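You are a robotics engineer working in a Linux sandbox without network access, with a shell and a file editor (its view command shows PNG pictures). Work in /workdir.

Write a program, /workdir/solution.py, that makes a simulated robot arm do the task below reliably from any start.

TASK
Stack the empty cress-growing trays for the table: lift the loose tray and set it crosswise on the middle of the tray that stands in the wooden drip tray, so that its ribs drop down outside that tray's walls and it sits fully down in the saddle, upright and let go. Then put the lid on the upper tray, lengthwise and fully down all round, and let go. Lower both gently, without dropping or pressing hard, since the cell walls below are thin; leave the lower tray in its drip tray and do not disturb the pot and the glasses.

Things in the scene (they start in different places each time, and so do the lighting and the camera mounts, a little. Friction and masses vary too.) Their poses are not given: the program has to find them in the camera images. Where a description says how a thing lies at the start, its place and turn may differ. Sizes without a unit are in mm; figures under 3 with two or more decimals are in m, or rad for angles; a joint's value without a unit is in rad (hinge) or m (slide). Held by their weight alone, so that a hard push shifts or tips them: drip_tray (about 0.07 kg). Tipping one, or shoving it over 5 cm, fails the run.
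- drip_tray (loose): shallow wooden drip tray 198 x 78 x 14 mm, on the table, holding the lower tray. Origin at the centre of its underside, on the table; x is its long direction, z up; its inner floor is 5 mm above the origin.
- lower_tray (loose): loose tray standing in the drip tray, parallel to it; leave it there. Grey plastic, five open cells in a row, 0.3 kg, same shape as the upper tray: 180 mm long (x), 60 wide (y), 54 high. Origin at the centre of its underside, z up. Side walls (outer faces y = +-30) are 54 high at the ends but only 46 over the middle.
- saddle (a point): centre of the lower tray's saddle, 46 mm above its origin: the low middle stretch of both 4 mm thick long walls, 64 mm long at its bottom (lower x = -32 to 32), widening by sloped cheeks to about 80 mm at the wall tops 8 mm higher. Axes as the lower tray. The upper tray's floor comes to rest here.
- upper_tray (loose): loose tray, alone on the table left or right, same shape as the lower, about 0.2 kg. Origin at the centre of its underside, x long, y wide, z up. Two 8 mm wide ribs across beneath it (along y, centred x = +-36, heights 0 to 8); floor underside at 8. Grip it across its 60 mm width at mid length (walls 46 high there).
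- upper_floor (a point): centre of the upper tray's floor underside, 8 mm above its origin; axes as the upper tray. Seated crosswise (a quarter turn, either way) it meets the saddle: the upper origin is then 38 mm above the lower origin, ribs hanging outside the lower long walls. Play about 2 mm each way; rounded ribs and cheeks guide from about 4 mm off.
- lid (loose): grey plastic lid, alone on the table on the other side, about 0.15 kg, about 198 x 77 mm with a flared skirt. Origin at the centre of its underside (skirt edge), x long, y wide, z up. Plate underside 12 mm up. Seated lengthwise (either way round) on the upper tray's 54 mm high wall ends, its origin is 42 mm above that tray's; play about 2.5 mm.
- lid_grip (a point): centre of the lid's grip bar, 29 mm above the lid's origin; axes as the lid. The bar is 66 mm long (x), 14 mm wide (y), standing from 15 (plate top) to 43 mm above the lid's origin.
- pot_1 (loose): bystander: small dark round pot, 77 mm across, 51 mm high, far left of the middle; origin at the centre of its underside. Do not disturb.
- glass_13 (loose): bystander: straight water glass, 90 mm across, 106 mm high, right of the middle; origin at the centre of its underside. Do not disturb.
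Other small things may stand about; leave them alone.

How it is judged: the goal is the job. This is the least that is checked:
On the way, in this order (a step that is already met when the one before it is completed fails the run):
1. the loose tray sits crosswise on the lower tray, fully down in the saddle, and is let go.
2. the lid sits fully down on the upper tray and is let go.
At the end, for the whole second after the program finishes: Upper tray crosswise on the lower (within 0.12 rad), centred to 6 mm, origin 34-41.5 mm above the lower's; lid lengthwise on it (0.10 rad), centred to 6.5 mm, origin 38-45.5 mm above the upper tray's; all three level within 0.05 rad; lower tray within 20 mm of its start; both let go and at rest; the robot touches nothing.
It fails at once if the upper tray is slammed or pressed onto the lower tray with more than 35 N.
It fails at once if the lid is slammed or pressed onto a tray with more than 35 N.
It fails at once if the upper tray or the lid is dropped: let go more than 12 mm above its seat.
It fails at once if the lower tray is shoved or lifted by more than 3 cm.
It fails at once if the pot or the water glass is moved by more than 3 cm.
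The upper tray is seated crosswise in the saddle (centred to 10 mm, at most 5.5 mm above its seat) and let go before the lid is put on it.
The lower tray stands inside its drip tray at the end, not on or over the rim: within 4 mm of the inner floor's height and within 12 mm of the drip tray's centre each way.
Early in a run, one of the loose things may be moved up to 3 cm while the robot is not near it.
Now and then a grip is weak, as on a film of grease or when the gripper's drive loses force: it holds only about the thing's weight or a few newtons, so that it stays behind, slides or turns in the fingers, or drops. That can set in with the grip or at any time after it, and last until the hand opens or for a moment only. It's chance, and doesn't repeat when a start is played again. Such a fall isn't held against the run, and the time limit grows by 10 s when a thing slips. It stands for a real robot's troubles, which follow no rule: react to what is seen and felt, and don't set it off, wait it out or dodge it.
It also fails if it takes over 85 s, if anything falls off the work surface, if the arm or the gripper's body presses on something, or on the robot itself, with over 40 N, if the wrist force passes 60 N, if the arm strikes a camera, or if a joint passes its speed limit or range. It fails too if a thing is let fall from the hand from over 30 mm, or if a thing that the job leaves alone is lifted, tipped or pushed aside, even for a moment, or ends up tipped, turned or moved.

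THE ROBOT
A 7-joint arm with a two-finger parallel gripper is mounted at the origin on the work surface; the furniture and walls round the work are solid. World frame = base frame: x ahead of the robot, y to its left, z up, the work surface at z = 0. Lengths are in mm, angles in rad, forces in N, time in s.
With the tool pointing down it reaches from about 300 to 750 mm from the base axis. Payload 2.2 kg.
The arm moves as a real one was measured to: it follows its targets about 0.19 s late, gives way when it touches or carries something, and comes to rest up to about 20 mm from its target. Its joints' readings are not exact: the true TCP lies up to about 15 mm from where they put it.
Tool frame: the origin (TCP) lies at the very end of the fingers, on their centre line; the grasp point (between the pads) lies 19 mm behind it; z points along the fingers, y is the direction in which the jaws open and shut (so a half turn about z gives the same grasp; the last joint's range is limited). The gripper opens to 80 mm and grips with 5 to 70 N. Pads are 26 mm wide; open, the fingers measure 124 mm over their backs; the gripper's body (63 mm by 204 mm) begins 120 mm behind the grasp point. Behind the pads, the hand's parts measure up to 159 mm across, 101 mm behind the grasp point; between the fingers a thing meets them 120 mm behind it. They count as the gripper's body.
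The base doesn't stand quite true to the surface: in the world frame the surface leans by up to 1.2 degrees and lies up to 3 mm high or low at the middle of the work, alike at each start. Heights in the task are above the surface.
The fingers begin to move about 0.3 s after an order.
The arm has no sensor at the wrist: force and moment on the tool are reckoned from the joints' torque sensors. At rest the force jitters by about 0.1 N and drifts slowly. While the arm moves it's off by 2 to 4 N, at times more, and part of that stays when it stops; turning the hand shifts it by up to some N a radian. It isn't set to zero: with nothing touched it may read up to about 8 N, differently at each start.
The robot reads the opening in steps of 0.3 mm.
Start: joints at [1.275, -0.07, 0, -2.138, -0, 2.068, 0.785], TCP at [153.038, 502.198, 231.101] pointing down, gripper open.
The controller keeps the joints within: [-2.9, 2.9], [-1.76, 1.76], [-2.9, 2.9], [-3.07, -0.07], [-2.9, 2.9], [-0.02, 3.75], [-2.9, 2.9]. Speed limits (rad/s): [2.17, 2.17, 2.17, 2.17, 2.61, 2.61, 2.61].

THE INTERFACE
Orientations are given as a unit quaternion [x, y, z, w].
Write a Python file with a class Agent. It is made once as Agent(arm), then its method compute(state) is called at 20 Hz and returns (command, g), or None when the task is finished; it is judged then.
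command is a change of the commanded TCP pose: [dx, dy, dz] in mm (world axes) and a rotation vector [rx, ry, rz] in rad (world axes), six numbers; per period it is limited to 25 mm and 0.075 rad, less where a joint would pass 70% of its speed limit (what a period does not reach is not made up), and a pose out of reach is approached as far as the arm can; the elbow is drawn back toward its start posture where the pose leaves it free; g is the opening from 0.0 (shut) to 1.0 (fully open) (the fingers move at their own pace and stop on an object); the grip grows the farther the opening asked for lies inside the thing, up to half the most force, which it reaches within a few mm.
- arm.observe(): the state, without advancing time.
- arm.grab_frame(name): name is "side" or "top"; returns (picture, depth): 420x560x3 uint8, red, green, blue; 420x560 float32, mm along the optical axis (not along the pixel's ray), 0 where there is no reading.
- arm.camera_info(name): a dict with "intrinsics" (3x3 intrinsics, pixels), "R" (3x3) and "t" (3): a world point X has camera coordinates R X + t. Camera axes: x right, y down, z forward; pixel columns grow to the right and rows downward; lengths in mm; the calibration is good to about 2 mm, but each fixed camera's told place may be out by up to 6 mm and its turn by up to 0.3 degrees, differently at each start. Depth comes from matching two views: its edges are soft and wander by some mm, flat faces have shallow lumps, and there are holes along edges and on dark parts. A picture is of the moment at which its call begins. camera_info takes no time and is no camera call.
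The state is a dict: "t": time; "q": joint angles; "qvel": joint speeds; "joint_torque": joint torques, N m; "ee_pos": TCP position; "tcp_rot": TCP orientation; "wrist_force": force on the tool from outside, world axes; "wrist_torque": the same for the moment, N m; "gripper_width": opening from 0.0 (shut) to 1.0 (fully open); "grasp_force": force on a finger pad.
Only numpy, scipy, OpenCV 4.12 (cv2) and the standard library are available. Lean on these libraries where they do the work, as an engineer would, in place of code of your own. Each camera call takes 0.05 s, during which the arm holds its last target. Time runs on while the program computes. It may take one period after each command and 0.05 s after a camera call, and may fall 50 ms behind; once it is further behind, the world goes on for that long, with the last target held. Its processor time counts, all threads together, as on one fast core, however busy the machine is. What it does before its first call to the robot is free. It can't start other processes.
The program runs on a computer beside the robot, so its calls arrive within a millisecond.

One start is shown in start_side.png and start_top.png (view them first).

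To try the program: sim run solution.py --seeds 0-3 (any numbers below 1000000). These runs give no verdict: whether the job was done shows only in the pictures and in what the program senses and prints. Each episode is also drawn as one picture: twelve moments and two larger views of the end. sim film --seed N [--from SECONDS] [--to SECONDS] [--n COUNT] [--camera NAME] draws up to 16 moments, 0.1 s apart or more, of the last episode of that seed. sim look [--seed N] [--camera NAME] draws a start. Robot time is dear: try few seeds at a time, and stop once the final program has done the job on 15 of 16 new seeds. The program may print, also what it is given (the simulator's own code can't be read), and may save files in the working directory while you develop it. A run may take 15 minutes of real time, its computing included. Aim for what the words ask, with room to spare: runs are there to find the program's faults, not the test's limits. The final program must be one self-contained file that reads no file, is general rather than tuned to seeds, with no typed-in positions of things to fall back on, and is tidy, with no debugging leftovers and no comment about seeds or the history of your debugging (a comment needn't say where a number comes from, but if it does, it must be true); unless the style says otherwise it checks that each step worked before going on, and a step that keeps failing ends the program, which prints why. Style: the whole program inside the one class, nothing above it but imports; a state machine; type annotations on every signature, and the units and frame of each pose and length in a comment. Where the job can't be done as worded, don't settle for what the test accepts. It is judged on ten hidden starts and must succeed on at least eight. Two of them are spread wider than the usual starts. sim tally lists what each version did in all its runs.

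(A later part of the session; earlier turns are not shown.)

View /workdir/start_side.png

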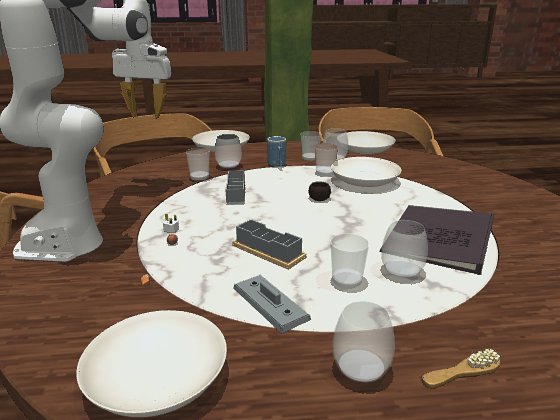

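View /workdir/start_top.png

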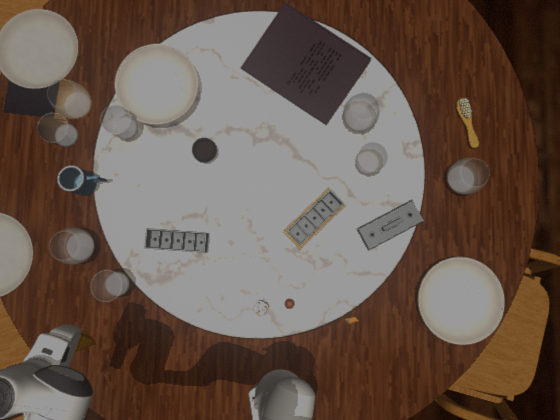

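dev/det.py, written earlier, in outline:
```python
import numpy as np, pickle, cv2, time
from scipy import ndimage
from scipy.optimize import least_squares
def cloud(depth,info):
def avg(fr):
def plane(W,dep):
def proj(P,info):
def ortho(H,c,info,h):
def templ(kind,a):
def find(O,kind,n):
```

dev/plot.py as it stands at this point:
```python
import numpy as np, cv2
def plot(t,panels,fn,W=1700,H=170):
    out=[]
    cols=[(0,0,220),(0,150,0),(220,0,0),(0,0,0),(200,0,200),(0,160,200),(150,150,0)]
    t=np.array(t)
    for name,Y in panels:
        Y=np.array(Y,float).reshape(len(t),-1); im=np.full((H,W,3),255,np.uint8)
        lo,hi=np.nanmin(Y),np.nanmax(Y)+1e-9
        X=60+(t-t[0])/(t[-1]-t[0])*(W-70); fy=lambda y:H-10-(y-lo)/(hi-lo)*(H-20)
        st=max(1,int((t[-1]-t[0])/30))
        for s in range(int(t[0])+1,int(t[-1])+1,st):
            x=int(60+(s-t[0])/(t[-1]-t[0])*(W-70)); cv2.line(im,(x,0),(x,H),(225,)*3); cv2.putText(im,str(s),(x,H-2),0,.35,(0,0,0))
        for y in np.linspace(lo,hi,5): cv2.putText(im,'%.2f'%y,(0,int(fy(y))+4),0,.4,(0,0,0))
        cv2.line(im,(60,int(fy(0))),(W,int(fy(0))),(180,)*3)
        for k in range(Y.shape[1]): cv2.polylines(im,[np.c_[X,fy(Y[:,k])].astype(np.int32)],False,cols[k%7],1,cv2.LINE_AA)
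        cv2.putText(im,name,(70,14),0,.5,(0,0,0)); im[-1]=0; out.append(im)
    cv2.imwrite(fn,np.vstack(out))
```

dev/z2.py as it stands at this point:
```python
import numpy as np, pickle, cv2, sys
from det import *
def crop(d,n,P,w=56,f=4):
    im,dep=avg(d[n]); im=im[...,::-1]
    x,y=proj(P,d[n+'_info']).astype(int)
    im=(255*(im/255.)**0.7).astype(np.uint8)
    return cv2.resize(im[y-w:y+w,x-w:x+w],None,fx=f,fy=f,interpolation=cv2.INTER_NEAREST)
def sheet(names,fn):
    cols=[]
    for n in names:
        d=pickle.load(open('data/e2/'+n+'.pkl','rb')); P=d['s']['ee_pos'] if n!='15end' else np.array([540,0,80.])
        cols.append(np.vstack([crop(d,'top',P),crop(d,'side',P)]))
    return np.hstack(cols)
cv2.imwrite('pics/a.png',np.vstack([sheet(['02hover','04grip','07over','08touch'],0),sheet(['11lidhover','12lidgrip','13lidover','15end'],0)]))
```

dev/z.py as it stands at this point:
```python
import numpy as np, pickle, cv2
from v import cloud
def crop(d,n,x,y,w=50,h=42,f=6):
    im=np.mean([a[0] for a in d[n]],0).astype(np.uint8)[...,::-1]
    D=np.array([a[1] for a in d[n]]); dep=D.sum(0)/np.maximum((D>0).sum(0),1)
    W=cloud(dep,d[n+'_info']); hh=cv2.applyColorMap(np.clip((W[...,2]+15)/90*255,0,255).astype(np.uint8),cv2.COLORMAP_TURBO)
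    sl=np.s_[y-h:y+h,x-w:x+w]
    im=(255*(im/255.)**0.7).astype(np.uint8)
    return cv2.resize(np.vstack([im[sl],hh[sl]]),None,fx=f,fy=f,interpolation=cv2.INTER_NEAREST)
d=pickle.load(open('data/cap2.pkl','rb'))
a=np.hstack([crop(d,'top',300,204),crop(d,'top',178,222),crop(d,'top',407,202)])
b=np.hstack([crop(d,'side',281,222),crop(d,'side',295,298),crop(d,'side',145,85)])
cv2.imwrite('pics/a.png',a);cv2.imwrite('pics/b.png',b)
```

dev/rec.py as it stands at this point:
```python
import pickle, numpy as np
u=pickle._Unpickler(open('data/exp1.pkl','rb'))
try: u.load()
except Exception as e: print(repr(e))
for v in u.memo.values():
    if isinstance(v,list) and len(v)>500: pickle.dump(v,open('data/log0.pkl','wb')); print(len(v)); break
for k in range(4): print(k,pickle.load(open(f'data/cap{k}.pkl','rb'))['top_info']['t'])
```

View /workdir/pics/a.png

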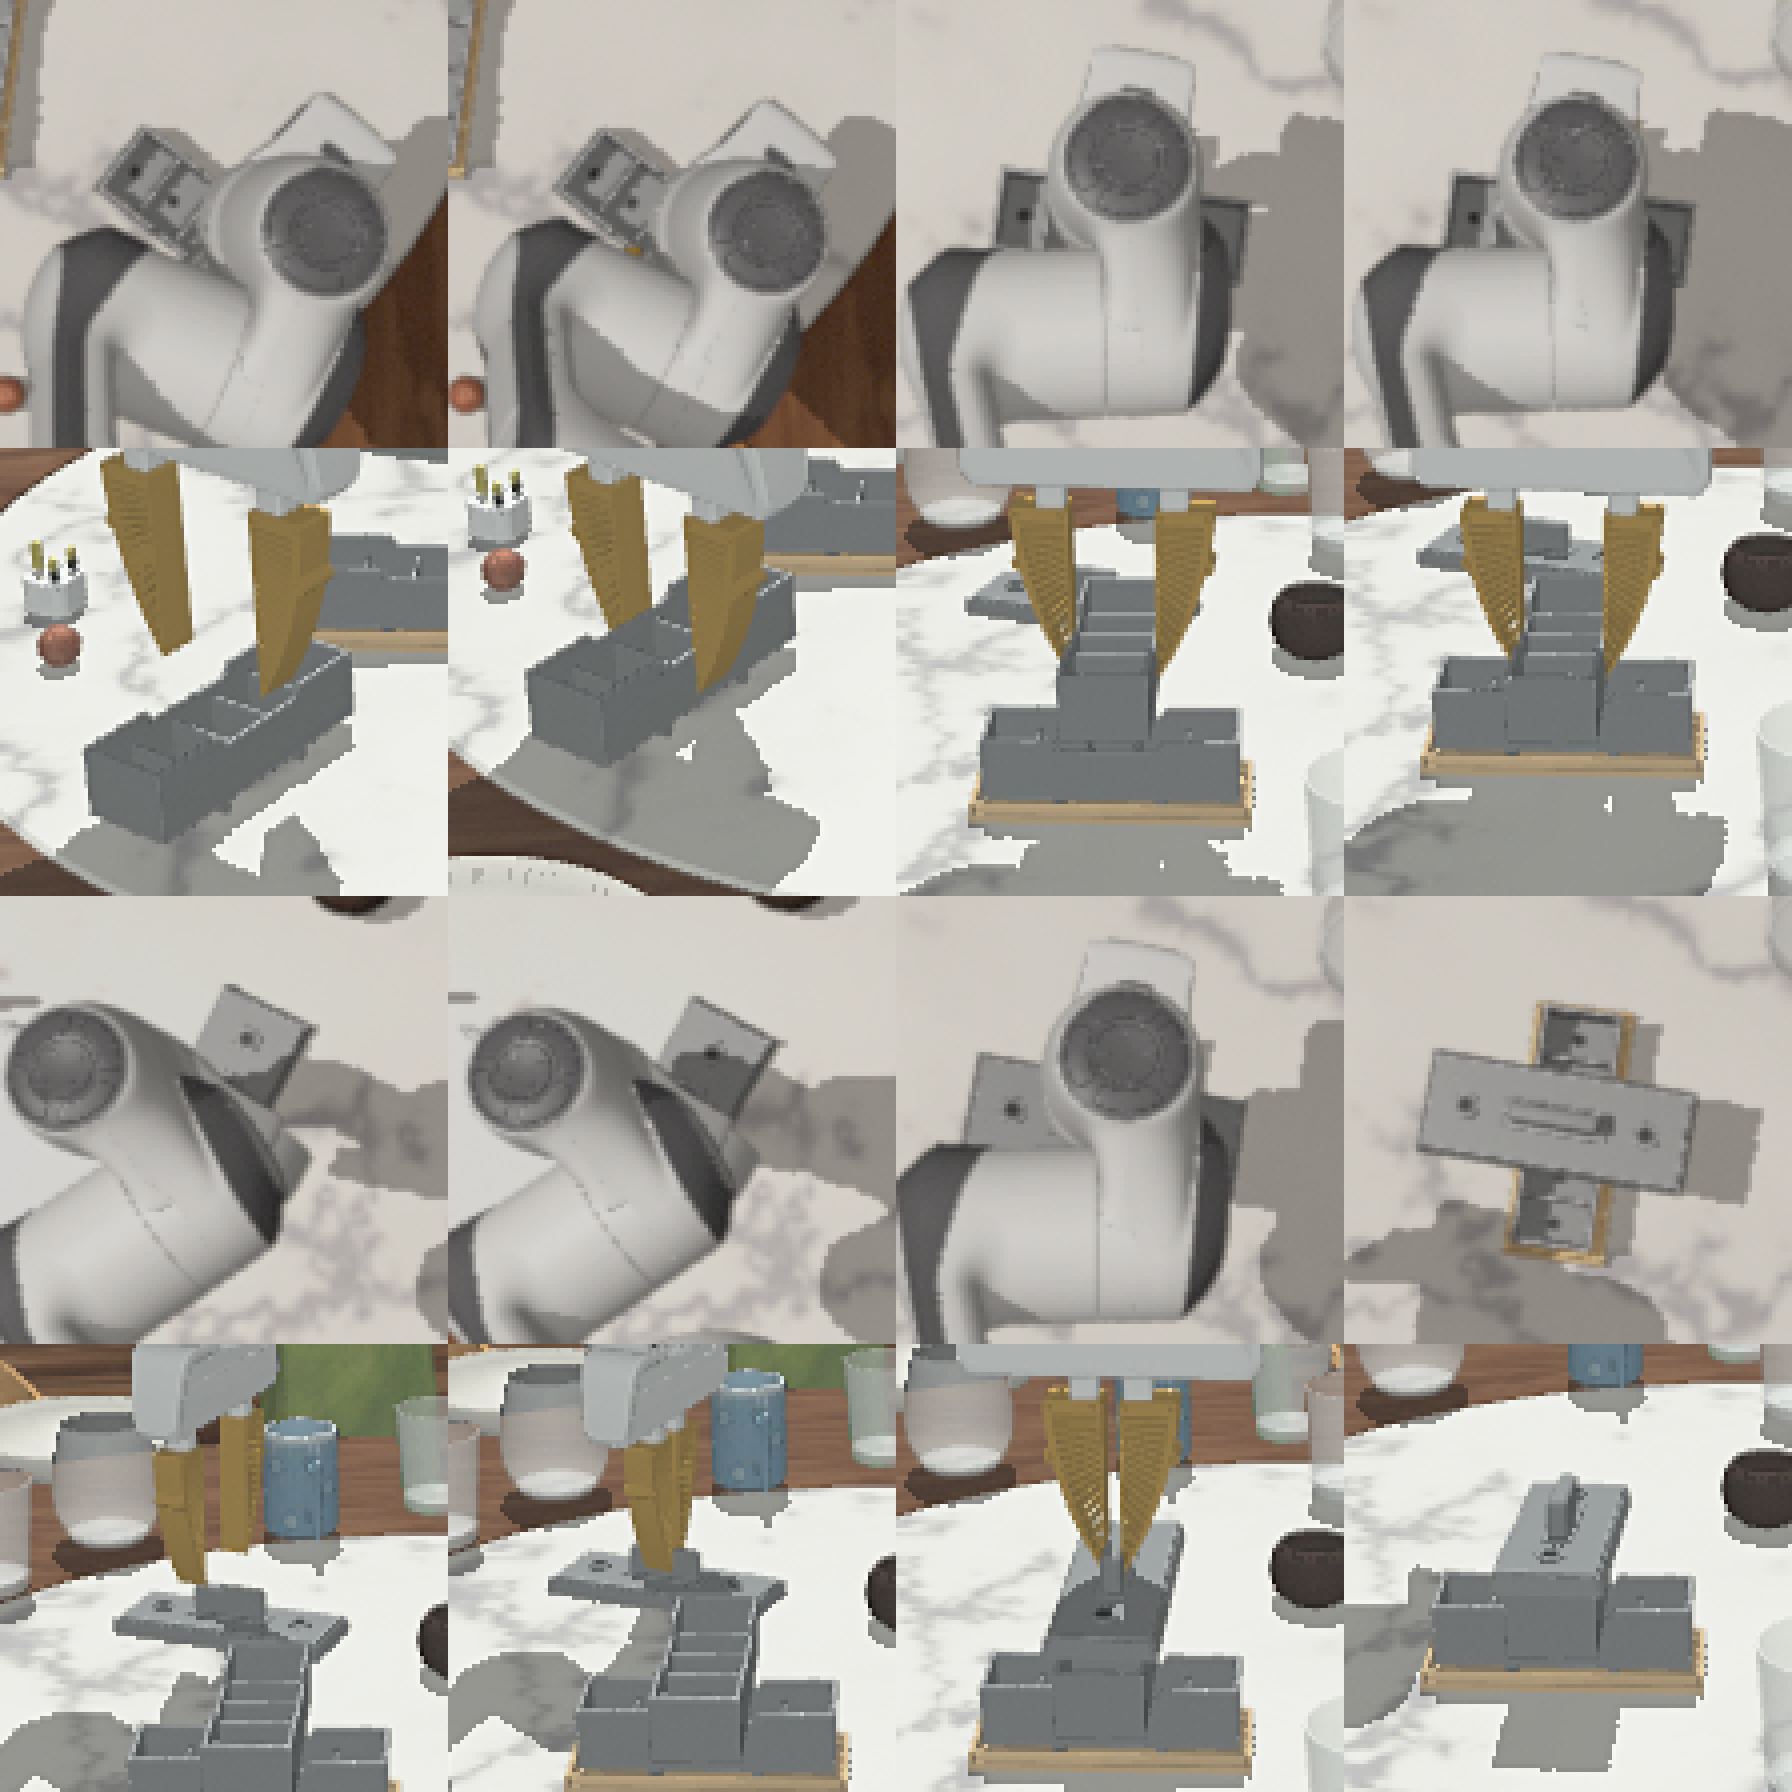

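```bash
cd /workdir; cat > dev/z3.py <<'E'
import numpy as np, pickle, cv2, sys
from det import *
def crop(d,n,P,w=56,f=2.6):
    im,dep=avg(d[n][:2])
    x,y=proj(P,d[n+'_info']).astype(int)
    im=im[y-w:y+w,x-w:x+w]
    ref=np.median(im.reshape(-1,3)[im.sum(2).ravel()>np.percentile(im.sum(2),70)],0)
    c=np.log((im[...,2]+1)/(im[...,0]+1))
    c=cv2.applyColorMap(np.clip((c+.2)/.4*255,0,255).astype(np.uint8),cv2.COLORMAP_TURBO)
    print(n,ref)
    return cv2.resize(np.hstack([im[...,::-1].astype(np.uint8),c]),None,fx=f,fy=f,interpolation=cv2.INTER_NEAREST)
rows=[]
for tri in ([('cap0',[600,-150,30]),('cap1',[540,170,30]),('cap2',[540,-300,30])],[('cap3',[470,-90,30]),('e2/07over',[540,0,90]),('e2/13lidover',[540,0,120])]):
    ds=[(pickle.load(open(f'data/{n}.pkl','rb')),np.array(P,float)) for n,P in tri]
    for c in('top','side'): rows.append(np.hstack([crop(d,c,P) for d,P in ds]))
cv2.imwrite('pics/a.png',np.vstack(rows))
E
python3 dev/z3.py
```

View /workdir/pics/a.png

```text
top [179.5 174.5 166. ]
top [184. 179. 173.]
top [180.  172.5 158.5]
side [233. 233. 227.]
side [233. 233. 226.]
side [234.5 232.  221. ]
top [185.5 179.5 169.5]
top [191.  185.  175.5]
top [189.  183.  173.5]
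side [233.  233.5 227. ]
side [231.5 232.  226. ]
side [232.  232.5 226. ]
```

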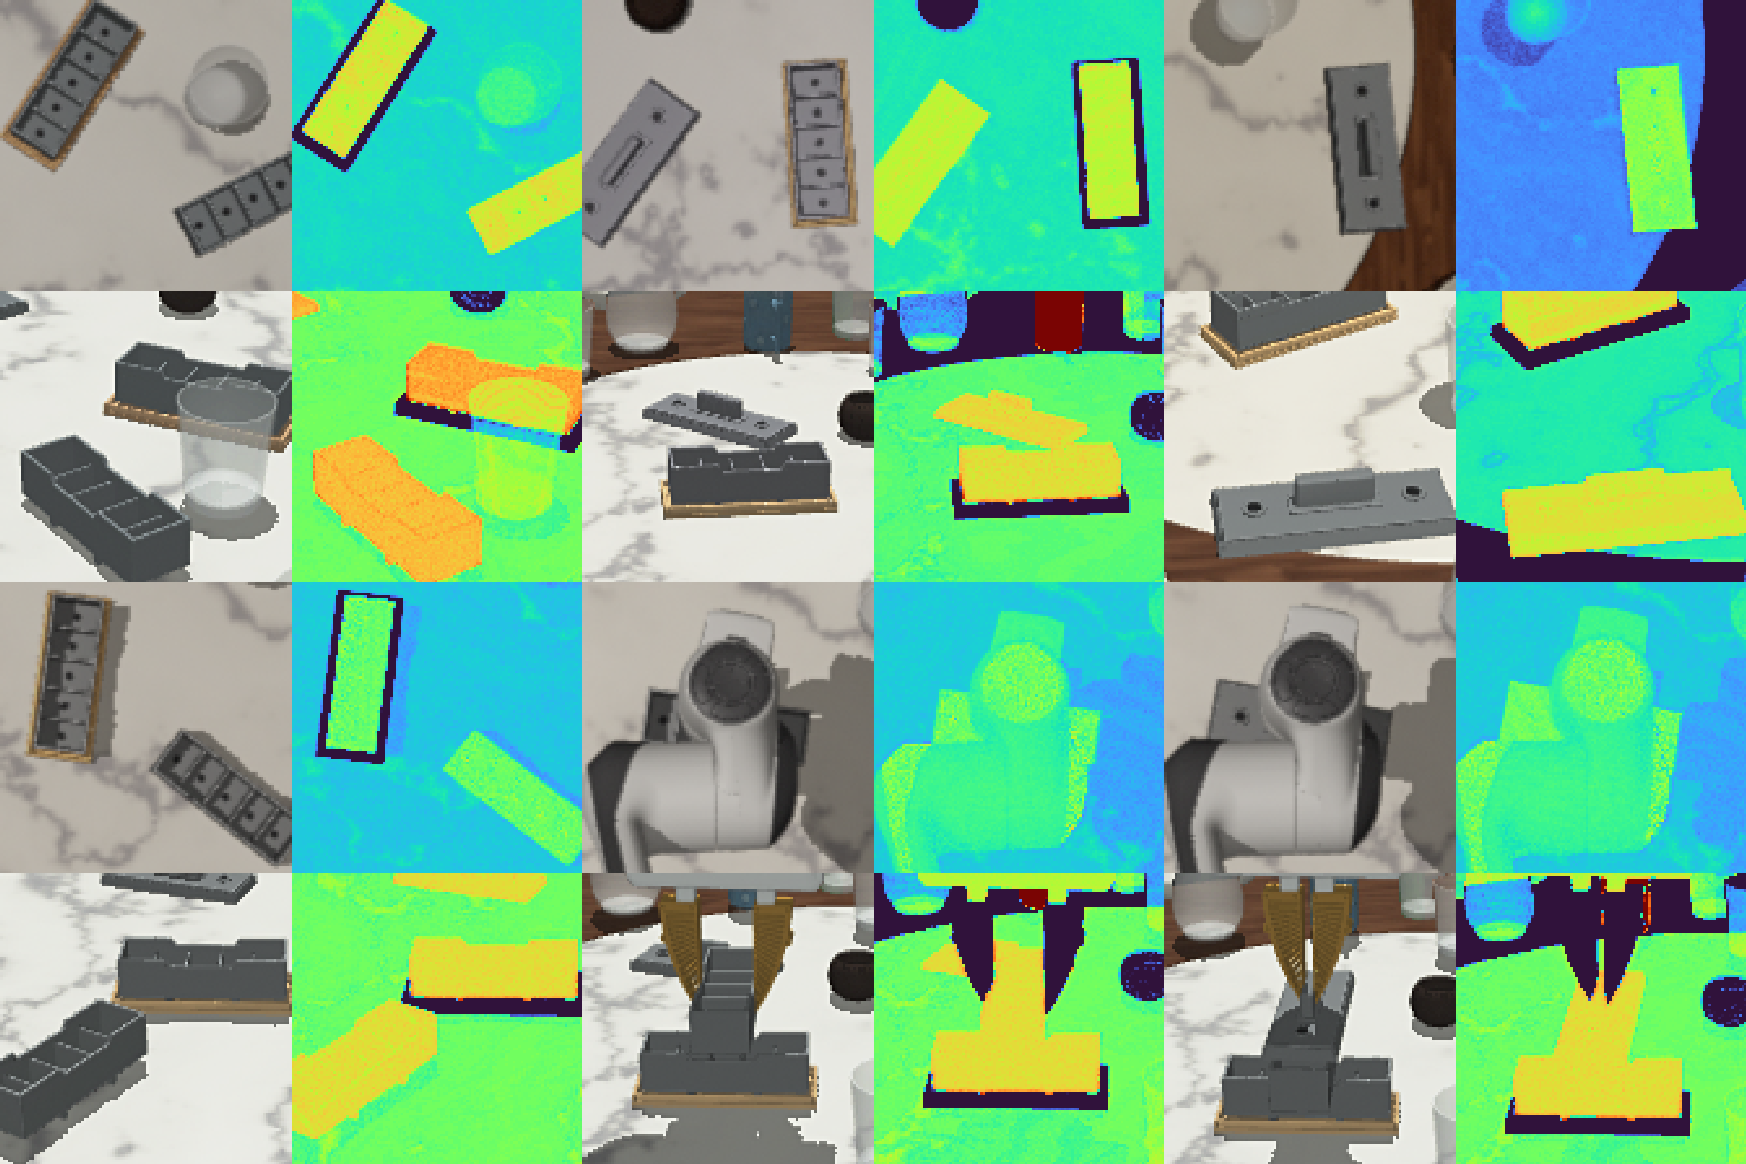

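```bash
cd /workdir; cat > dev/p2.py <<'E'
import pickle,numpy as np,sys
from plot import plot
from scipy.spatial.transform import Rotation as Ro
L=pickle.load(open(sys.argv[1],'rb')); a,b=float(sys.argv[2]),float(sys.argv[3])
L=[l for l in L if a<=l['t']<=b]; g=lambda k:np.array([l[k] for l in L])
P=g('ee_pos');C=g('cp');R=Ro.from_quat(g('tcp_rot'));CR=Ro.from_quat(g('cr'))
Cd=np.r_[C[:1].repeat(4,0),C[:-4]]
plot(g('t'),[('z',np.c_[P[:,2],C[:,2]]),('err',np.clip(P-Cd,-8,8)),('off',g('cmd')-C),('roterr',np.clip((R*CR.inv()).as_rotvec(),-.03,.03)),('F',g('wrist_force')),('M',g('wrist_torque')),('grip',np.c_[g('grasp_force'),80*g('gripper_width')])],'pics/a.png',H=190)
E
python3 dev/p2.py data/e2/log.pkl 15 51
cat > dev/fg.py <<'E'
import numpy as np, pickle, cv2
from det import *
from scipy.spatial.transform import Rotation as Ro
rows=[]
for n in ['01high','02hover','07over','09open','10lidhigh','11lidhover','13lidover']:
    d=pickle.load(open('data/e2/'+n+'.pkl','rb')); im,dep=avg(d['side']); W=cloud(dep,d['side_info']); s=d['s']
    R=Ro.from_quat(s['tcp_rot']).as_matrix(); L=(W-s['ee_pos'])@R
    m=(im[...,2]<.42*im[...,0])&(im[...,1]>.66*im[...,0])
    m=cv2.erode(m.astype(np.uint8),np.ones((3,3)))>0
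    m&=(np.linalg.norm(L-[0,0,-60],axis=2)<110)&(dep>0)
    P=L[m]; print(n,s['gripper_width']*80,im[m].mean(0),len(P))
    pic=np.full((600,1200,3),255,np.uint8)
    for k,(a,b) in enumerate([(1,2),(0,2),(1,0)]):
        for g in range(-140,140,10):
            cv2.line(pic,(400*k+200+g*3 if abs(g)<66 else -1,0),(400*k+200+g*3 if abs(g)<66 else -1,600),(220,)*3 if g else (0,0,255)); cv2.line(pic,(400*k,(500 if b==2 else 300)+g*3),(400*k+400,(500 if b==2 else 300)+g*3),(220,)*3 if g else (0,0,255))
        for p in P: cv2.circle(pic,(int(400*k+200+3*p[a]),int((500 if b==2 else 300)+3*p[b])),1,(0,0,0),-1)
    rows.append(cv2.resize(pic,None,fx=.7,fy=.7,interpolation=cv2.INTER_AREA))
cv2.imwrite('pics/b.png',np.vstack([np.hstack(rows[0:2]),np.hstack(rows[2:4]),np.hstack(rows[5:7])]))
E
python3 dev/fg.py
```

View /workdir/pics/a.png

View /workdir/pics/b.png

```text
01high 79.90062111801242 [100.82684   79.19941   38.997883] 1181
02hover 79.90062111801242 [100.89105   79.196495  38.92607 ] 1028
07over 58.13664596273291 [102.98302  80.50661  39.69717] 530
09open 79.90062111801242 [102.7125    80.28654   39.592308] 520
10lidhigh 79.90062111801242 [106.921  83.527  41.036] 500
11lidhover 79.90062111801242 [105.53828  82.51555  40.54665] 418
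13lidover 11.329192546583847 [103.79494  81.07679  40.01047] 573
```

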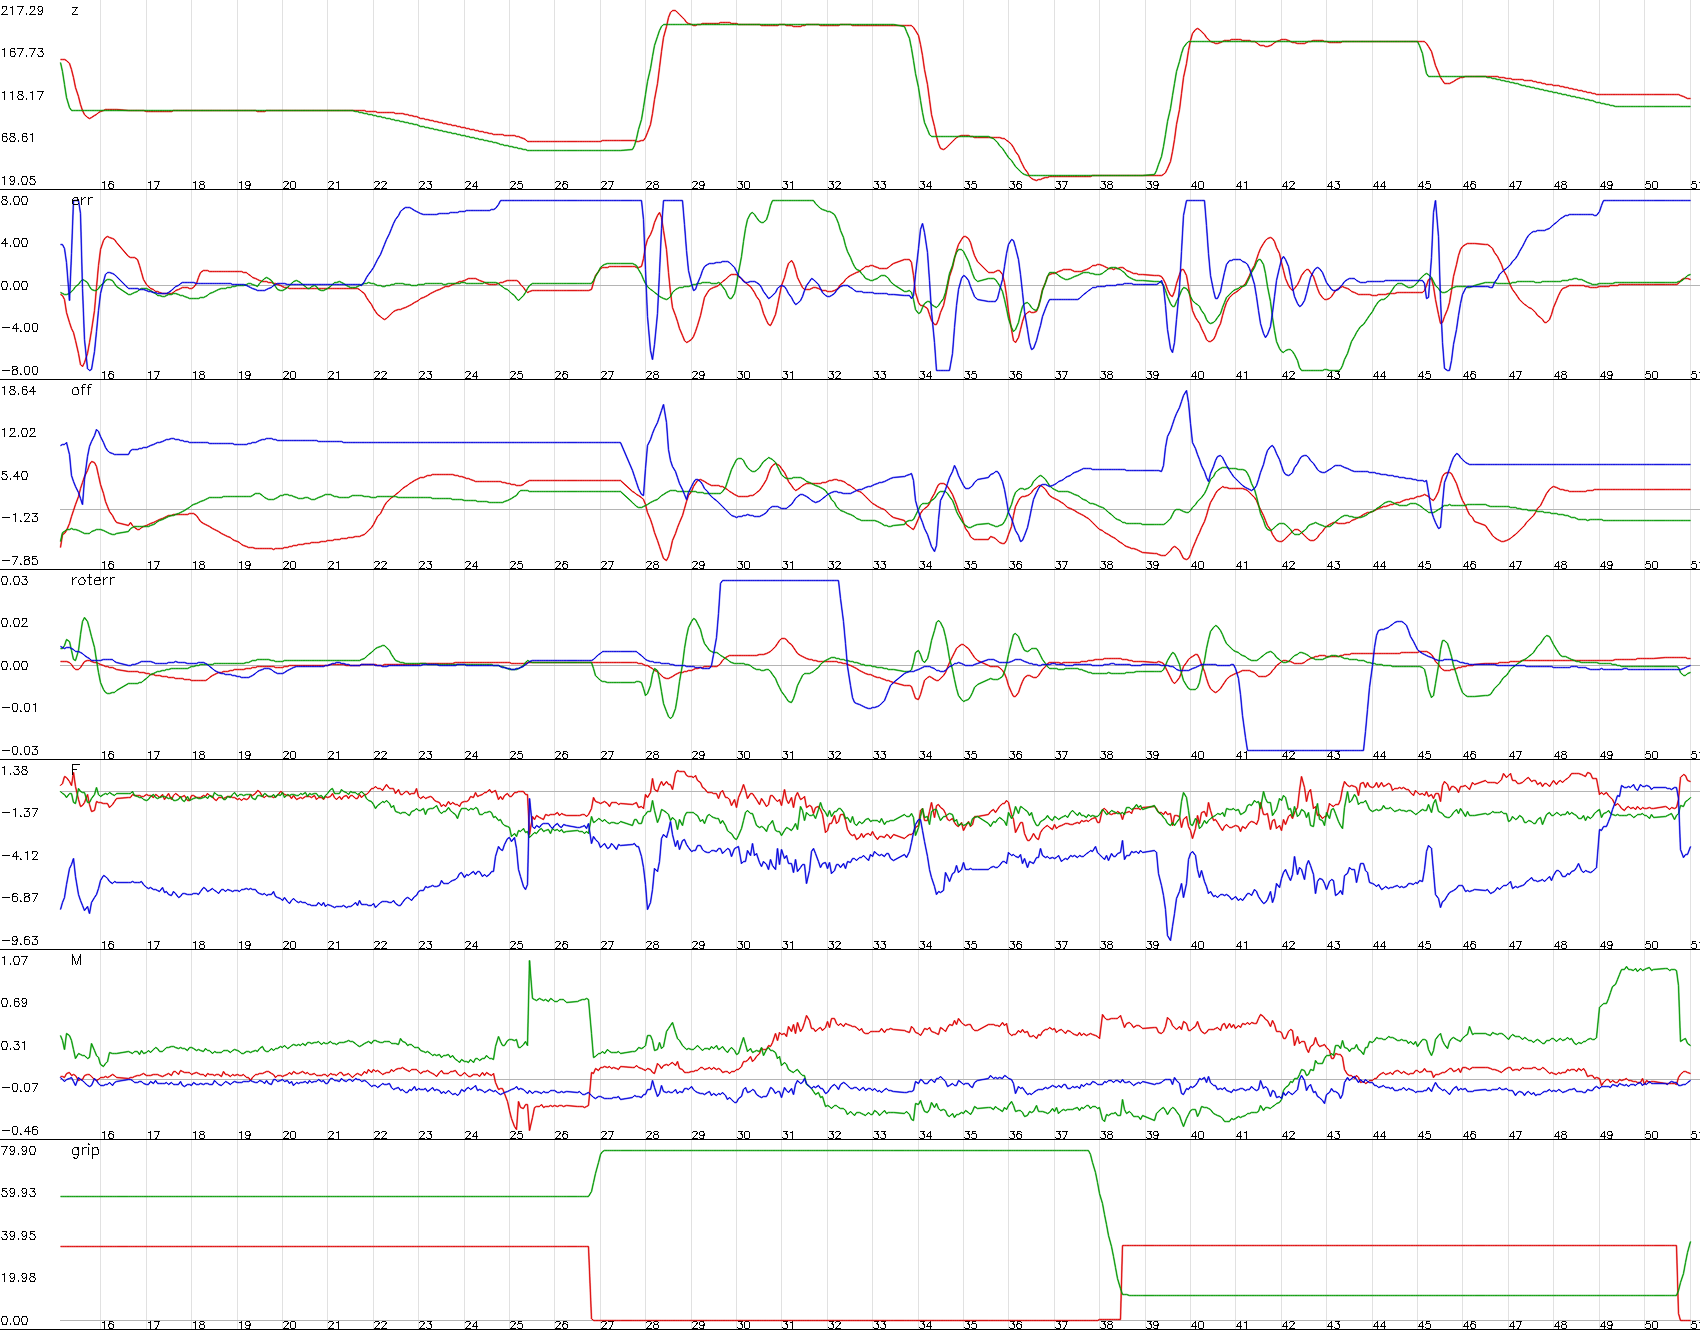

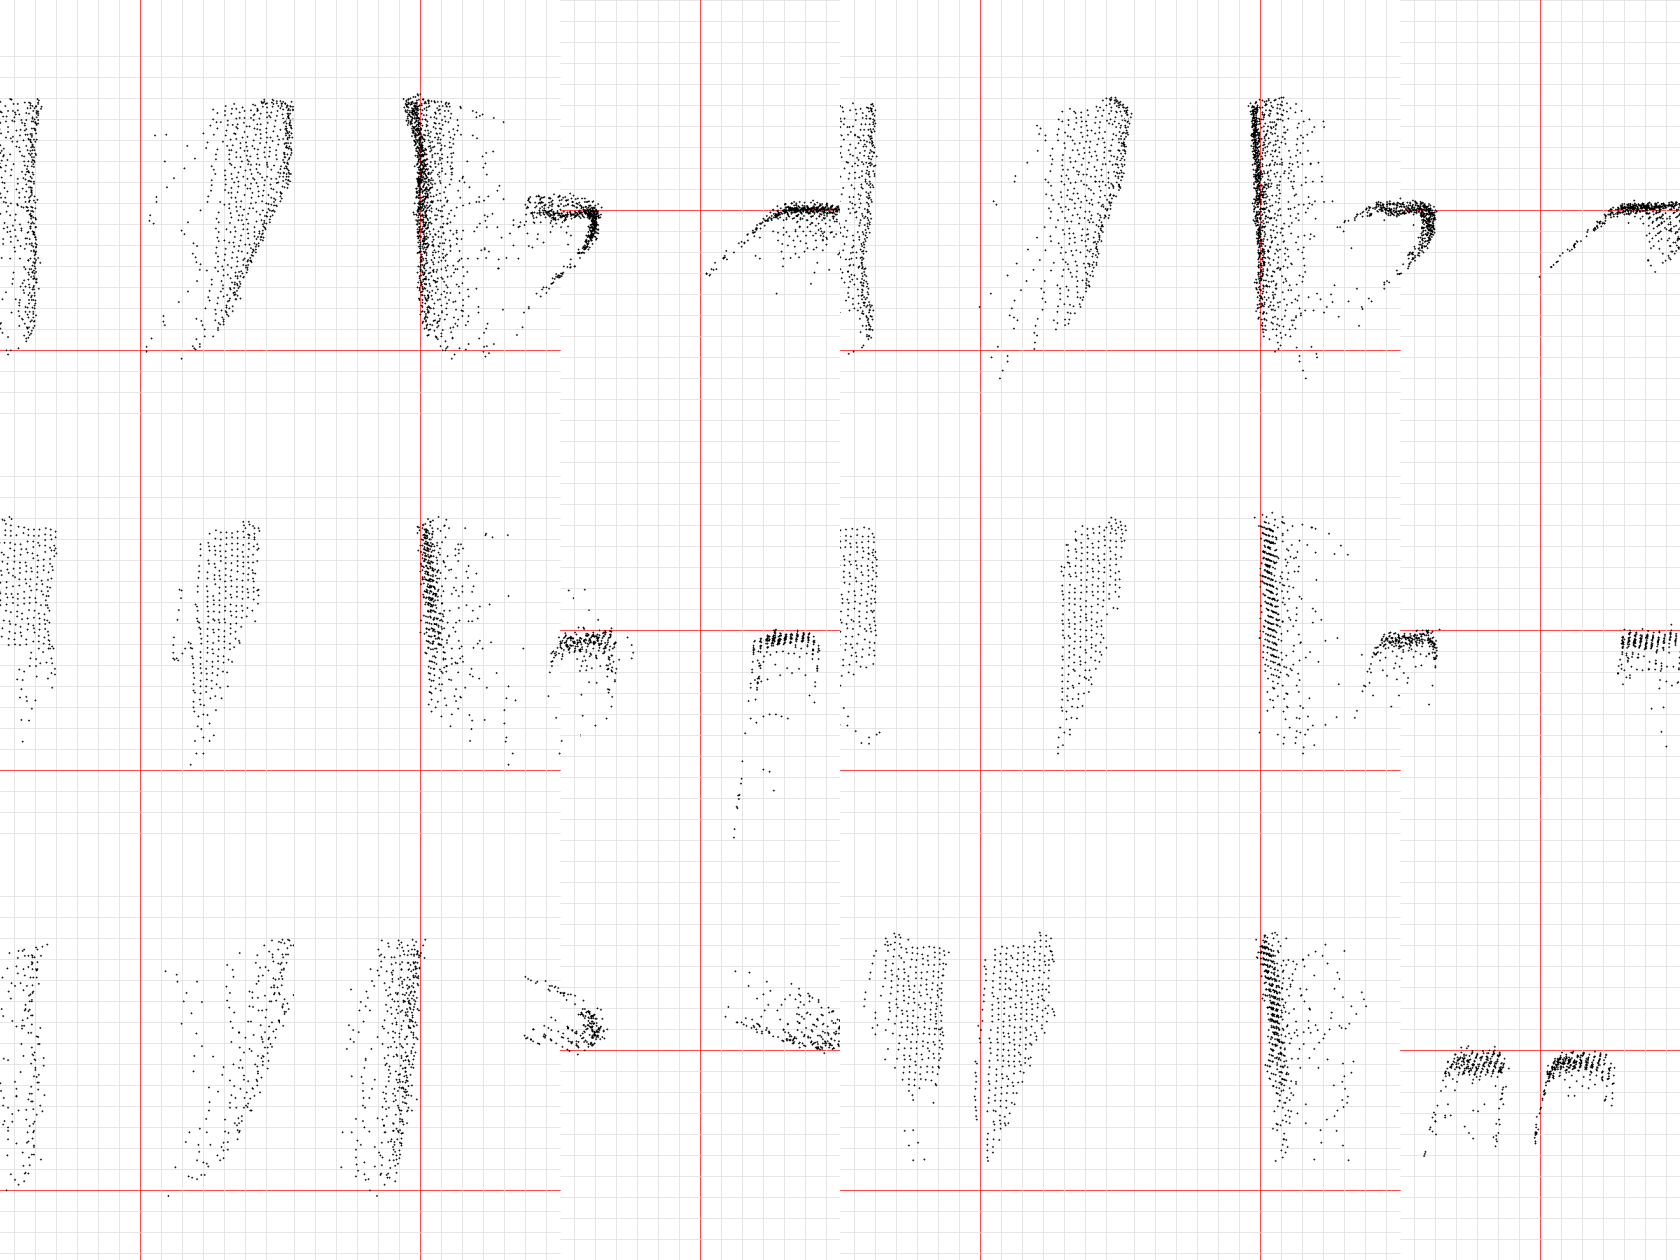

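```bash
cd /workdir; cat > dev/per.py <<'E'
import numpy as np, pickle, cv2, time
from scipy.optimize import least_squares
from scipy.spatial import ConvexHull
from scipy.spatial.transform import Rotation as Ro
np.set_printoptions(precision=3,suppress=True,linewidth=150)
def slab(*layers):
    return np.array([[x,y,z] for x0,x1,y0,y1,z in layers for x in (x0,x1) for y in (y0,y1)],float)
def tray(L=90,W=30,H=54,B=8):
    return [slab((-L,L,-W,W,B),(-L,L,-W,W,46))]+[slab((32*s,L*s,-W,W,46),(40*s,L*s,-W,W,H)) for s in(1,-1)]+[slab((32*s,40*s,-W,W,0),(32*s,40*s,-W,W,8)) for s in (1,-1)]
def lid(L=99,W=38.5,L2=96,W2=36,H=15,H2=43):
    return [slab((-L,L,-W,W,0),(-L2,L2,-W2,W2,H)),slab((-33,33,-7,7,15),(-33,33,-7,7,H2))]
def fingers(w,a=7,b=13,c=13,ta=4,tb=28,tc=30,zb=-80,zc=-120,i=0):
    return [slab((-a,a,s*(w/2+i),s*(w/2+ta),0),(-b,b,s*(w/2+i),s*(w/2+tb),zb),(-c,c,s*(w/2+i),s*(w/2+tc),zc)) for s in(1,-1)]
def T(p,r=None):
    M=np.eye(4);M[:3,3]=p
    if r is not None: M[:3,:3]=r.as_matrix()
    return M
def ap(M,X): return X@M[:3,:3].T+M[:3,3]
def nudge(M,d):
    N=M.copy();N[:3,3]+=d[:3];N[:3,:3]=Ro.from_rotvec(d[3:]).as_matrix()@M[:3,:3];return N
def view(d,n,k=2):
    fr=d[n][:k];D=np.array([a[1] for a in fr]);i=d[n+'_info'];E=np.eye(4);E[:3,:3]=i['R'];E[:3,3]=i['t']
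    dep=(D.sum(0)/np.maximum((D>0).sum(0),1)).astype(np.float32)
    return dict(rgb=np.mean([a[0] for a in fr],0,dtype=np.float32),depth=dep,near=cv2.erode(np.where(dep>0,dep,9e3).astype(np.float32),np.ones((3,3))),K=i['intrinsics'],E=E)
def proj(v,X):
    c=ap(v['E'],X)@v['K'].T;return c[...,:2]/c[...,2:]
def samp(im,uv):
    return cv2.remap(im,uv.astype(np.float32).reshape(len(uv),-1,2),None,cv2.INTER_LINEAR,borderMode=cv2.BORDER_REPLICATE).reshape(uv.shape[:-1]+im.shape[2:])
def outline(v,parts,M):
    hulls=[ConvexHull(proj(v,ap(M,p))) for p in parts];X=[];N=[]
    for p,h in zip(parts,hulls):
        for (i,j),eq in zip(h.simplices,h.equations):
            n=int(np.linalg.norm(h.points[i]-h.points[j])/1.3)
            if n<3: continue
            X.append(np.linspace(p[i],p[j],n+1)[1:-1]);N.append(np.tile(eq[:2],(n-1,1)))
    X=np.vstack(X);N=np.vstack(N);uv=proj(v,ap(M,X));k=np.ones(len(X),bool)
    for h in hulls:
        for o in (.5,2): k&=((uv+o*N)@h.equations[:,:2].T+h.equations[:,2]).max(1)>0
    return X[k],N[k]
def edges(v,Xw,N,col,tol,reach):
    uv=proj(v,Xw);s=np.arange(-reach-1.5,reach+1.6,.25)
    P=samp(v['rgb'],uv[:,None]+s[:,None]*N[:,None])
    m=P-(P@col)[...,None]*col;q=np.linalg.norm(m,axis=2)/(np.linalg.norm(P,axis=2)+1)
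    a,mid,b=m[:,:-12],m[:,6:-6],m[:,12:]
    f=((mid-a)*(b-a)).sum(2)/(((b-a)**2).sum(2)+1e-6)-.5
    ok=(q[:,:-12]<tol)&(q[:,12:]>tol)&(q[:,12:]-q[:,:-12]>.7*tol)
    c=ok[:,:-1]&ok[:,1:]&(f[:,:-1]<0)&(f[:,1:]>=0)
    pos=s[6:-7]+.25*f[:,:-1]/(f[:,:-1]-f[:,1:]-1e-9)
    pos=np.where(c,pos,99);off=pos[np.arange(len(pos)),abs(pos).argmin(1)]
    z=ap(v['E'],Xw)[:,2]
    vis=np.minimum(samp(v['near'],uv+N),samp(v['near'],uv-N))>z-45
    return off,(off<50)&vis,vis
def fit(views,parts,M0,sig,key='plastic',tol=.028,reaches=(4,2.5,1.5,1.5),dbg=None):
    d=np.zeros(6);sig=np.array(sig,float)
    for reach in reaches:
        M=nudge(M0,d);obs=[]
        for v in views:
            X,N=outline(v,parts,M);off,ok,vis=edges(v,ap(M,X),N,v[key],tol,reach)
            obs.append((v,X[ok],N[ok],((proj(v,ap(M,X))*N).sum(1)+off)[ok],vis.sum(),len(X)))
        def res(d): 
            M=nudge(M0,d);return np.concatenate([(proj(v,ap(M,X))*N).sum(1)-t for v,X,N,t,*_ in obs])
        for it in range(4):
            r=res(d);J=np.stack([(res(d+e)-r)/e.sum() for e in np.diag([.1]*3+[.001]*3)],1)
            w=1/(1+(r/(reach/3.5))**2)**2/1.0
            A=J.T@(J*w[:,None])+np.diag(1/sig**2);d=d-np.linalg.solve(A,J.T@(w*r)+d/sig**2)
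    r=res(d)
    return nudge(M0,d),dict(d=d,n=[(len(o[1]),int(o[4]),o[5]) for o in obs],rms=float(np.median(abs(r))),sd=np.sqrt(np.diag(np.linalg.inv(A))),obs=obs)
def draw(v,parts,M,key='plastic',tol=.028,w=50,f=6):
    X,N=outline(v,parts,M);off,ok,vis=edges(v,ap(M,X),N,v[key],tol,1.5);uv=proj(v,ap(M,X));c=(uv.max(0)+uv.min(0)).astype(int)//2-w;c=np.maximum(c,0)
    im=np.zeros((2*w,2*w,3),np.uint8);a=(255*(v['rgb'][c[1]:c[1]+2*w,c[0]:c[0]+2*w,::-1]/255)**.7).astype(np.uint8);im[:a.shape[0],:a.shape[1]]=a
    im=cv2.resize(im,None,fx=f,fy=f,interpolation=cv2.INTER_NEAREST)
    for p,n,o,k,vi in zip(uv,N,off,ok,vis):
        cv2.circle(im,tuple(((p-c+.5)*f).astype(int).tolist()),1,(0,0,255) if vi else (255,0,0),-1)
        if k: cv2.circle(im,tuple(((p+o*n-c+.5)*f).astype(int).tolist()),1,(0,255,0),-1)
    return im
def cloud(v):
    K=v['K'];y,x=np.mgrid[:420,:560];d=v['depth']
    return ap(np.linalg.inv(v['E']),np.stack([(x-K[0,2])/K[0,0]*d,(y-K[1,2])/K[1,1]*d,d],-1))
def colour(v,items):
    P=np.vstack([samp(v['rgb'],proj(v,ap(M,np.array([[x,y,h] for x in range(-70,71,10) for y in (-15,0,15)],float)))) for M,h in items])
    c=np.median(P/np.linalg.norm(P,axis=1,keepdims=True),0);return c/np.linalg.norm(c)
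def register(v,items):
    E0=v['E'].copy();d=np.zeros(6);sig=np.array([8,8,8,.008,.008,.008]);C=np.linalg.inv(E0)
    for reach in (6,4,2.5,1.5,1.5):
        obs=[]
        for parts,M in items:
            X,N=outline(v,parts,M);Xw=ap(M,X);off,ok,vis=edges(v,Xw,N,v['plastic'],.028,reach);obs.append((Xw[ok],N[ok],((proj(v,Xw)*N).sum(1)+off)[ok]))
        X,N,t=[np.concatenate(o) for o in zip(*obs)]
        def res(d): v['E']=np.linalg.inv(nudge(C,d));return (proj(v,X)*N).sum(1)-t
        for it in range(4):
            r=res(d);J=np.stack([(res(d+e)-r)/e.sum() for e in np.diag([.1]*3+[.0001]*3)],1)
            w=1/(1+(r/(reach/3.5))**2)**2
            A=J.T@(J*w[:,None])+np.diag(1/sig**2);d=d-np.linalg.solve(A,J.T@(w*r)+d/sig**2)
        r=res(d)
    print('reg',d,len(r),np.median(abs(r)),np.sqrt(np.diag(np.linalg.inv(A))))
from det import plane
INIT={0:[(678,-62,2.513),(543,-272,1.99),(429,313,2.199)],1:[(549,67,.105),(507,-314,.524),(528,301,2.513)],2:[(543,-44,.419),(498,328,.838),(543,-368,.105)],3:[(540,1,2.932),(390,-182,.838),(528,334,2.618)]}
def setup(k,TR=None,LI=None,pics=None):
    TR=TR or tray();LI=LI or lid()
    d=pickle.load(open(f'data/cap{k}.pkl','rb'));top,side=view(d,'top'),view(d,'side')
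    c=plane(cloud(top),top['depth']);tilt=Ro.from_rotvec([c[1],-c[0],0])
    Ms=[T([x,y,c@[x,y,1]+h],tilt*Ro.from_euler('z',a)) for (x,y,a),h in zip(INIT[k],(5,0,0))]
    for v in(top,side): v['plastic']=colour(v,zip(Ms,(30,30,12)))
    for i,p in enumerate((TR,TR,LI)):
        Ms[i],o=fit([top],p,Ms[i],[20,20,.01,1e-4,1e-4,.2]);print(k,i,o['d'],o['n'],o['rms'])
    register(side,list(zip((TR,TR,LI),Ms)))
    for i,p in enumerate((TR,TR,LI)):
        M,o=fit([side],p,Ms[i],[20,20,.01,1e-4,1e-4,.2]);print('  side',o['d'],o['n'],o['rms'])
        M,o=fit([side,top],p,Ms[i],[20,20,20,.1,.1,.2]);print('  6dof',o['d'],o['n'],o['rms'])
    c2=plane(cloud(side),side['depth']);print('  plane diff',(c2-c)*[1e3,1e3,1],(c2-c)@[520,0,1])
    if pics is not None: pics.append(np.hstack([draw(v,p,M,f=3) for v in(top,side) for p,M in zip((TR,TR,LI),Ms)]))
    return top,side,c,Ms
if __name__=='__main__':
    pics=[]
    for k in range(4): setup(k,pics=pics)
    cv2.imwrite('pics/a.png',np.vstack(pics))
E
time python3 dev/per.py
```

View /workdir/pics/a.png

```text
0 0 [-1.574  0.382  0.    -0.     0.     0.059] [(164, 165, 165)] 0.16407690657536023
0 1 [-0.199 -0.938 -0.    -0.     0.     0.048] [(167, 167, 167)] 0.10747291895359012
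0 2 [-0.745  1.129 -0.    -0.     0.    -0.035] [(134, 134, 134)] 0.27303621069683004
reg [ 0.504 -5.17   7.162 -0.    -0.005 -0.   ] 286 0.17077003928964984 [2.739 2.209 3.534 0.002 0.003 0.002]
  side [ 0.573 -0.356 -0.    -0.    -0.     0.002] [(80, 85, 120)] 0.08547878056742775
  6dof [ 0.534 -0.631  0.119 -0.008  0.001 -0.   ] [(81, 85, 120), (166, 166, 166)] 0.12957353882006828
  side [-0.071  0.092 -0.    -0.    -0.    -0.001] [(129, 130, 130)] 0.1595252743944684
  6dof [-0.27  -0.167 -0.078 -0.007  0.005 -0.001] [(128, 129, 129), (164, 164, 164)] 0.12411722142221038
  side [-2.082  1.983 -0.    -0.    -0.     0.001] [(76, 76, 80)] 0.21314089883200893
  6dof [-0.078  0.194 -0.185 -0.007  0.005 -0.004] [(68, 68, 80), (132, 132, 132)] 0.21537848806185877
  plane diff [1.665 3.702 4.29 ] 5.155844570100738
1 0 [-1.732 -0.539 -0.     0.    -0.    -0.048] [(194, 194, 194)] 0.16805861894255258
1 1 [ 0.778 -0.432 -0.    -0.    -0.     0.068] [(132, 142, 142)] 0.23185322678017428
1 2 [ 0.073 -5.534 -0.    -0.    -0.    -0.011] [(125, 130, 130)] 0.24650615568384637
reg [ -0.115 -10.689   8.977   0.001  -0.001   0.004] 294 0.20317268908102903 [2.945 2.183 3.497 0.002 0.004 0.002]
  side [ 0.266  1.319 -0.    -0.    -0.     0.007] [(89, 100, 106)] 0.12103157973515977
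  6dof [ 0.203 -0.222  0.566 -0.006 -0.005 -0.   ] [(90, 100, 106), (194, 194, 194)] 0.15184736418665068
  side [-0.079 -0.178 -0.    -0.     0.     0.002] [(141, 141, 141)] 0.19468274527105223
  6dof [ 0.673 -0.964 -0.222 -0.034 -0.023 -0.001] [(140, 140, 140), (136, 144, 144)] 0.12405256013603605
  side [ 1.231 -0.569 -0.    -0.     0.    -0.024] [(65, 65, 93)] 0.2502064322999473
  6dof [ 0.023  0.003 -0.022 -0.029  0.013 -0.005] [(68, 68, 93), (122, 129, 129)] 0.2434374724552839
  plane diff [2.242 0.244 0.647] 1.8122779179464725
2 0 [-0.995  0.52  -0.    -0.    -0.     0.044] [(169, 169, 169)] 0.11392131338439526
2 1 [-2.925 -0.921 -0.     0.     0.    -0.016] [(141, 141, 141)] 0.15341588259201444
2 2 [-1.136 -0.74  -0.     0.     0.    -0.04 ] [(130, 131, 131)] 0.22185834130422677
reg [-4.126 -2.037  3.377  0.001  0.002  0.003] 351 0.1994654773430966 [3.003 1.664 3.381 0.002 0.004 0.001]
  side [-0.012 -0.497  0.     0.    -0.    -0.006] [(108, 116, 116)] 0.11876318278550002
  6dof [ 0.155 -0.371 -0.28  -0.014 -0.006 -0.001] [(104, 114, 114), (194, 194, 194)] 0.12107140665258953
  side [ 0.073  1.065 -0.    -0.     0.     0.003] [(78, 81, 81)] 0.14998380142498036
  6dof [-0.177 -0.084  0.485 -0.002  0.008  0.001] [(77, 81, 81), (141, 141, 141)] 0.14875963989625518
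  side [-0.048  0.245 -0.    -0.    -0.     0.004] [(165, 165, 171)] 0.3075873017955928
  6dof [ 0.154 -0.497 -0.923 -0.039 -0.006 -0.001] [(165, 165, 171), (130, 131, 131)] 0.2035583703687962
  plane diff [-3.923 -1.75   8.682] 6.641793198231313
3 0 [-2.396 -0.696  0.    -0.    -0.     0.049] [(187, 190, 190)] 0.25259439738238143
3 1 [ 0.502  1.703 -0.    -0.    -0.     0.043] [(89, 155, 155)] 0.15818240227676483
3 2 [ 0.183  0.341  0.    -0.    -0.     0.03 ] [(12, 130, 130)] 0.056779615819948503
reg [ 0.807 -5.084 -1.077  0.001 -0.    -0.002] 123 0.1327912994171072 [5.371 4.003 5.117 0.003 0.004 0.004]
  side [-0.222 -0.143  0.     0.     0.     0.013] [(54, 113, 120)] 0.05299423915215584
  6dof [ 0.278  0.095 -0.058  0.002 -0.008 -0.   ] [(55, 115, 121), (187, 190, 190)] 0.22336415808385368
  side [-0.083  0.189 -0.    -0.     0.     0.006] [(59, 126, 126)] 0.11377269374662546
  6dof [ 0.08  -0.177  0.136 -0.003 -0.002  0.001] [(60, 126, 126), (91, 155, 155)] 0.1430487673832772
  side [ 0.077  0.142 -0.    -0.    -0.     0.013] [(6, 94, 94)] 0.1326740840925993
  6dof [ 0.033  0.057 -0.24  -0.003 -0.     0.004] [(7, 94, 94), (11, 130, 130)] 0.06938435282665978
  plane diff [ 3.449  3.963 -2.432] -0.6384234872583279

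real	0m2.920s
user	0m2.904s
sys	0m0.383s
```

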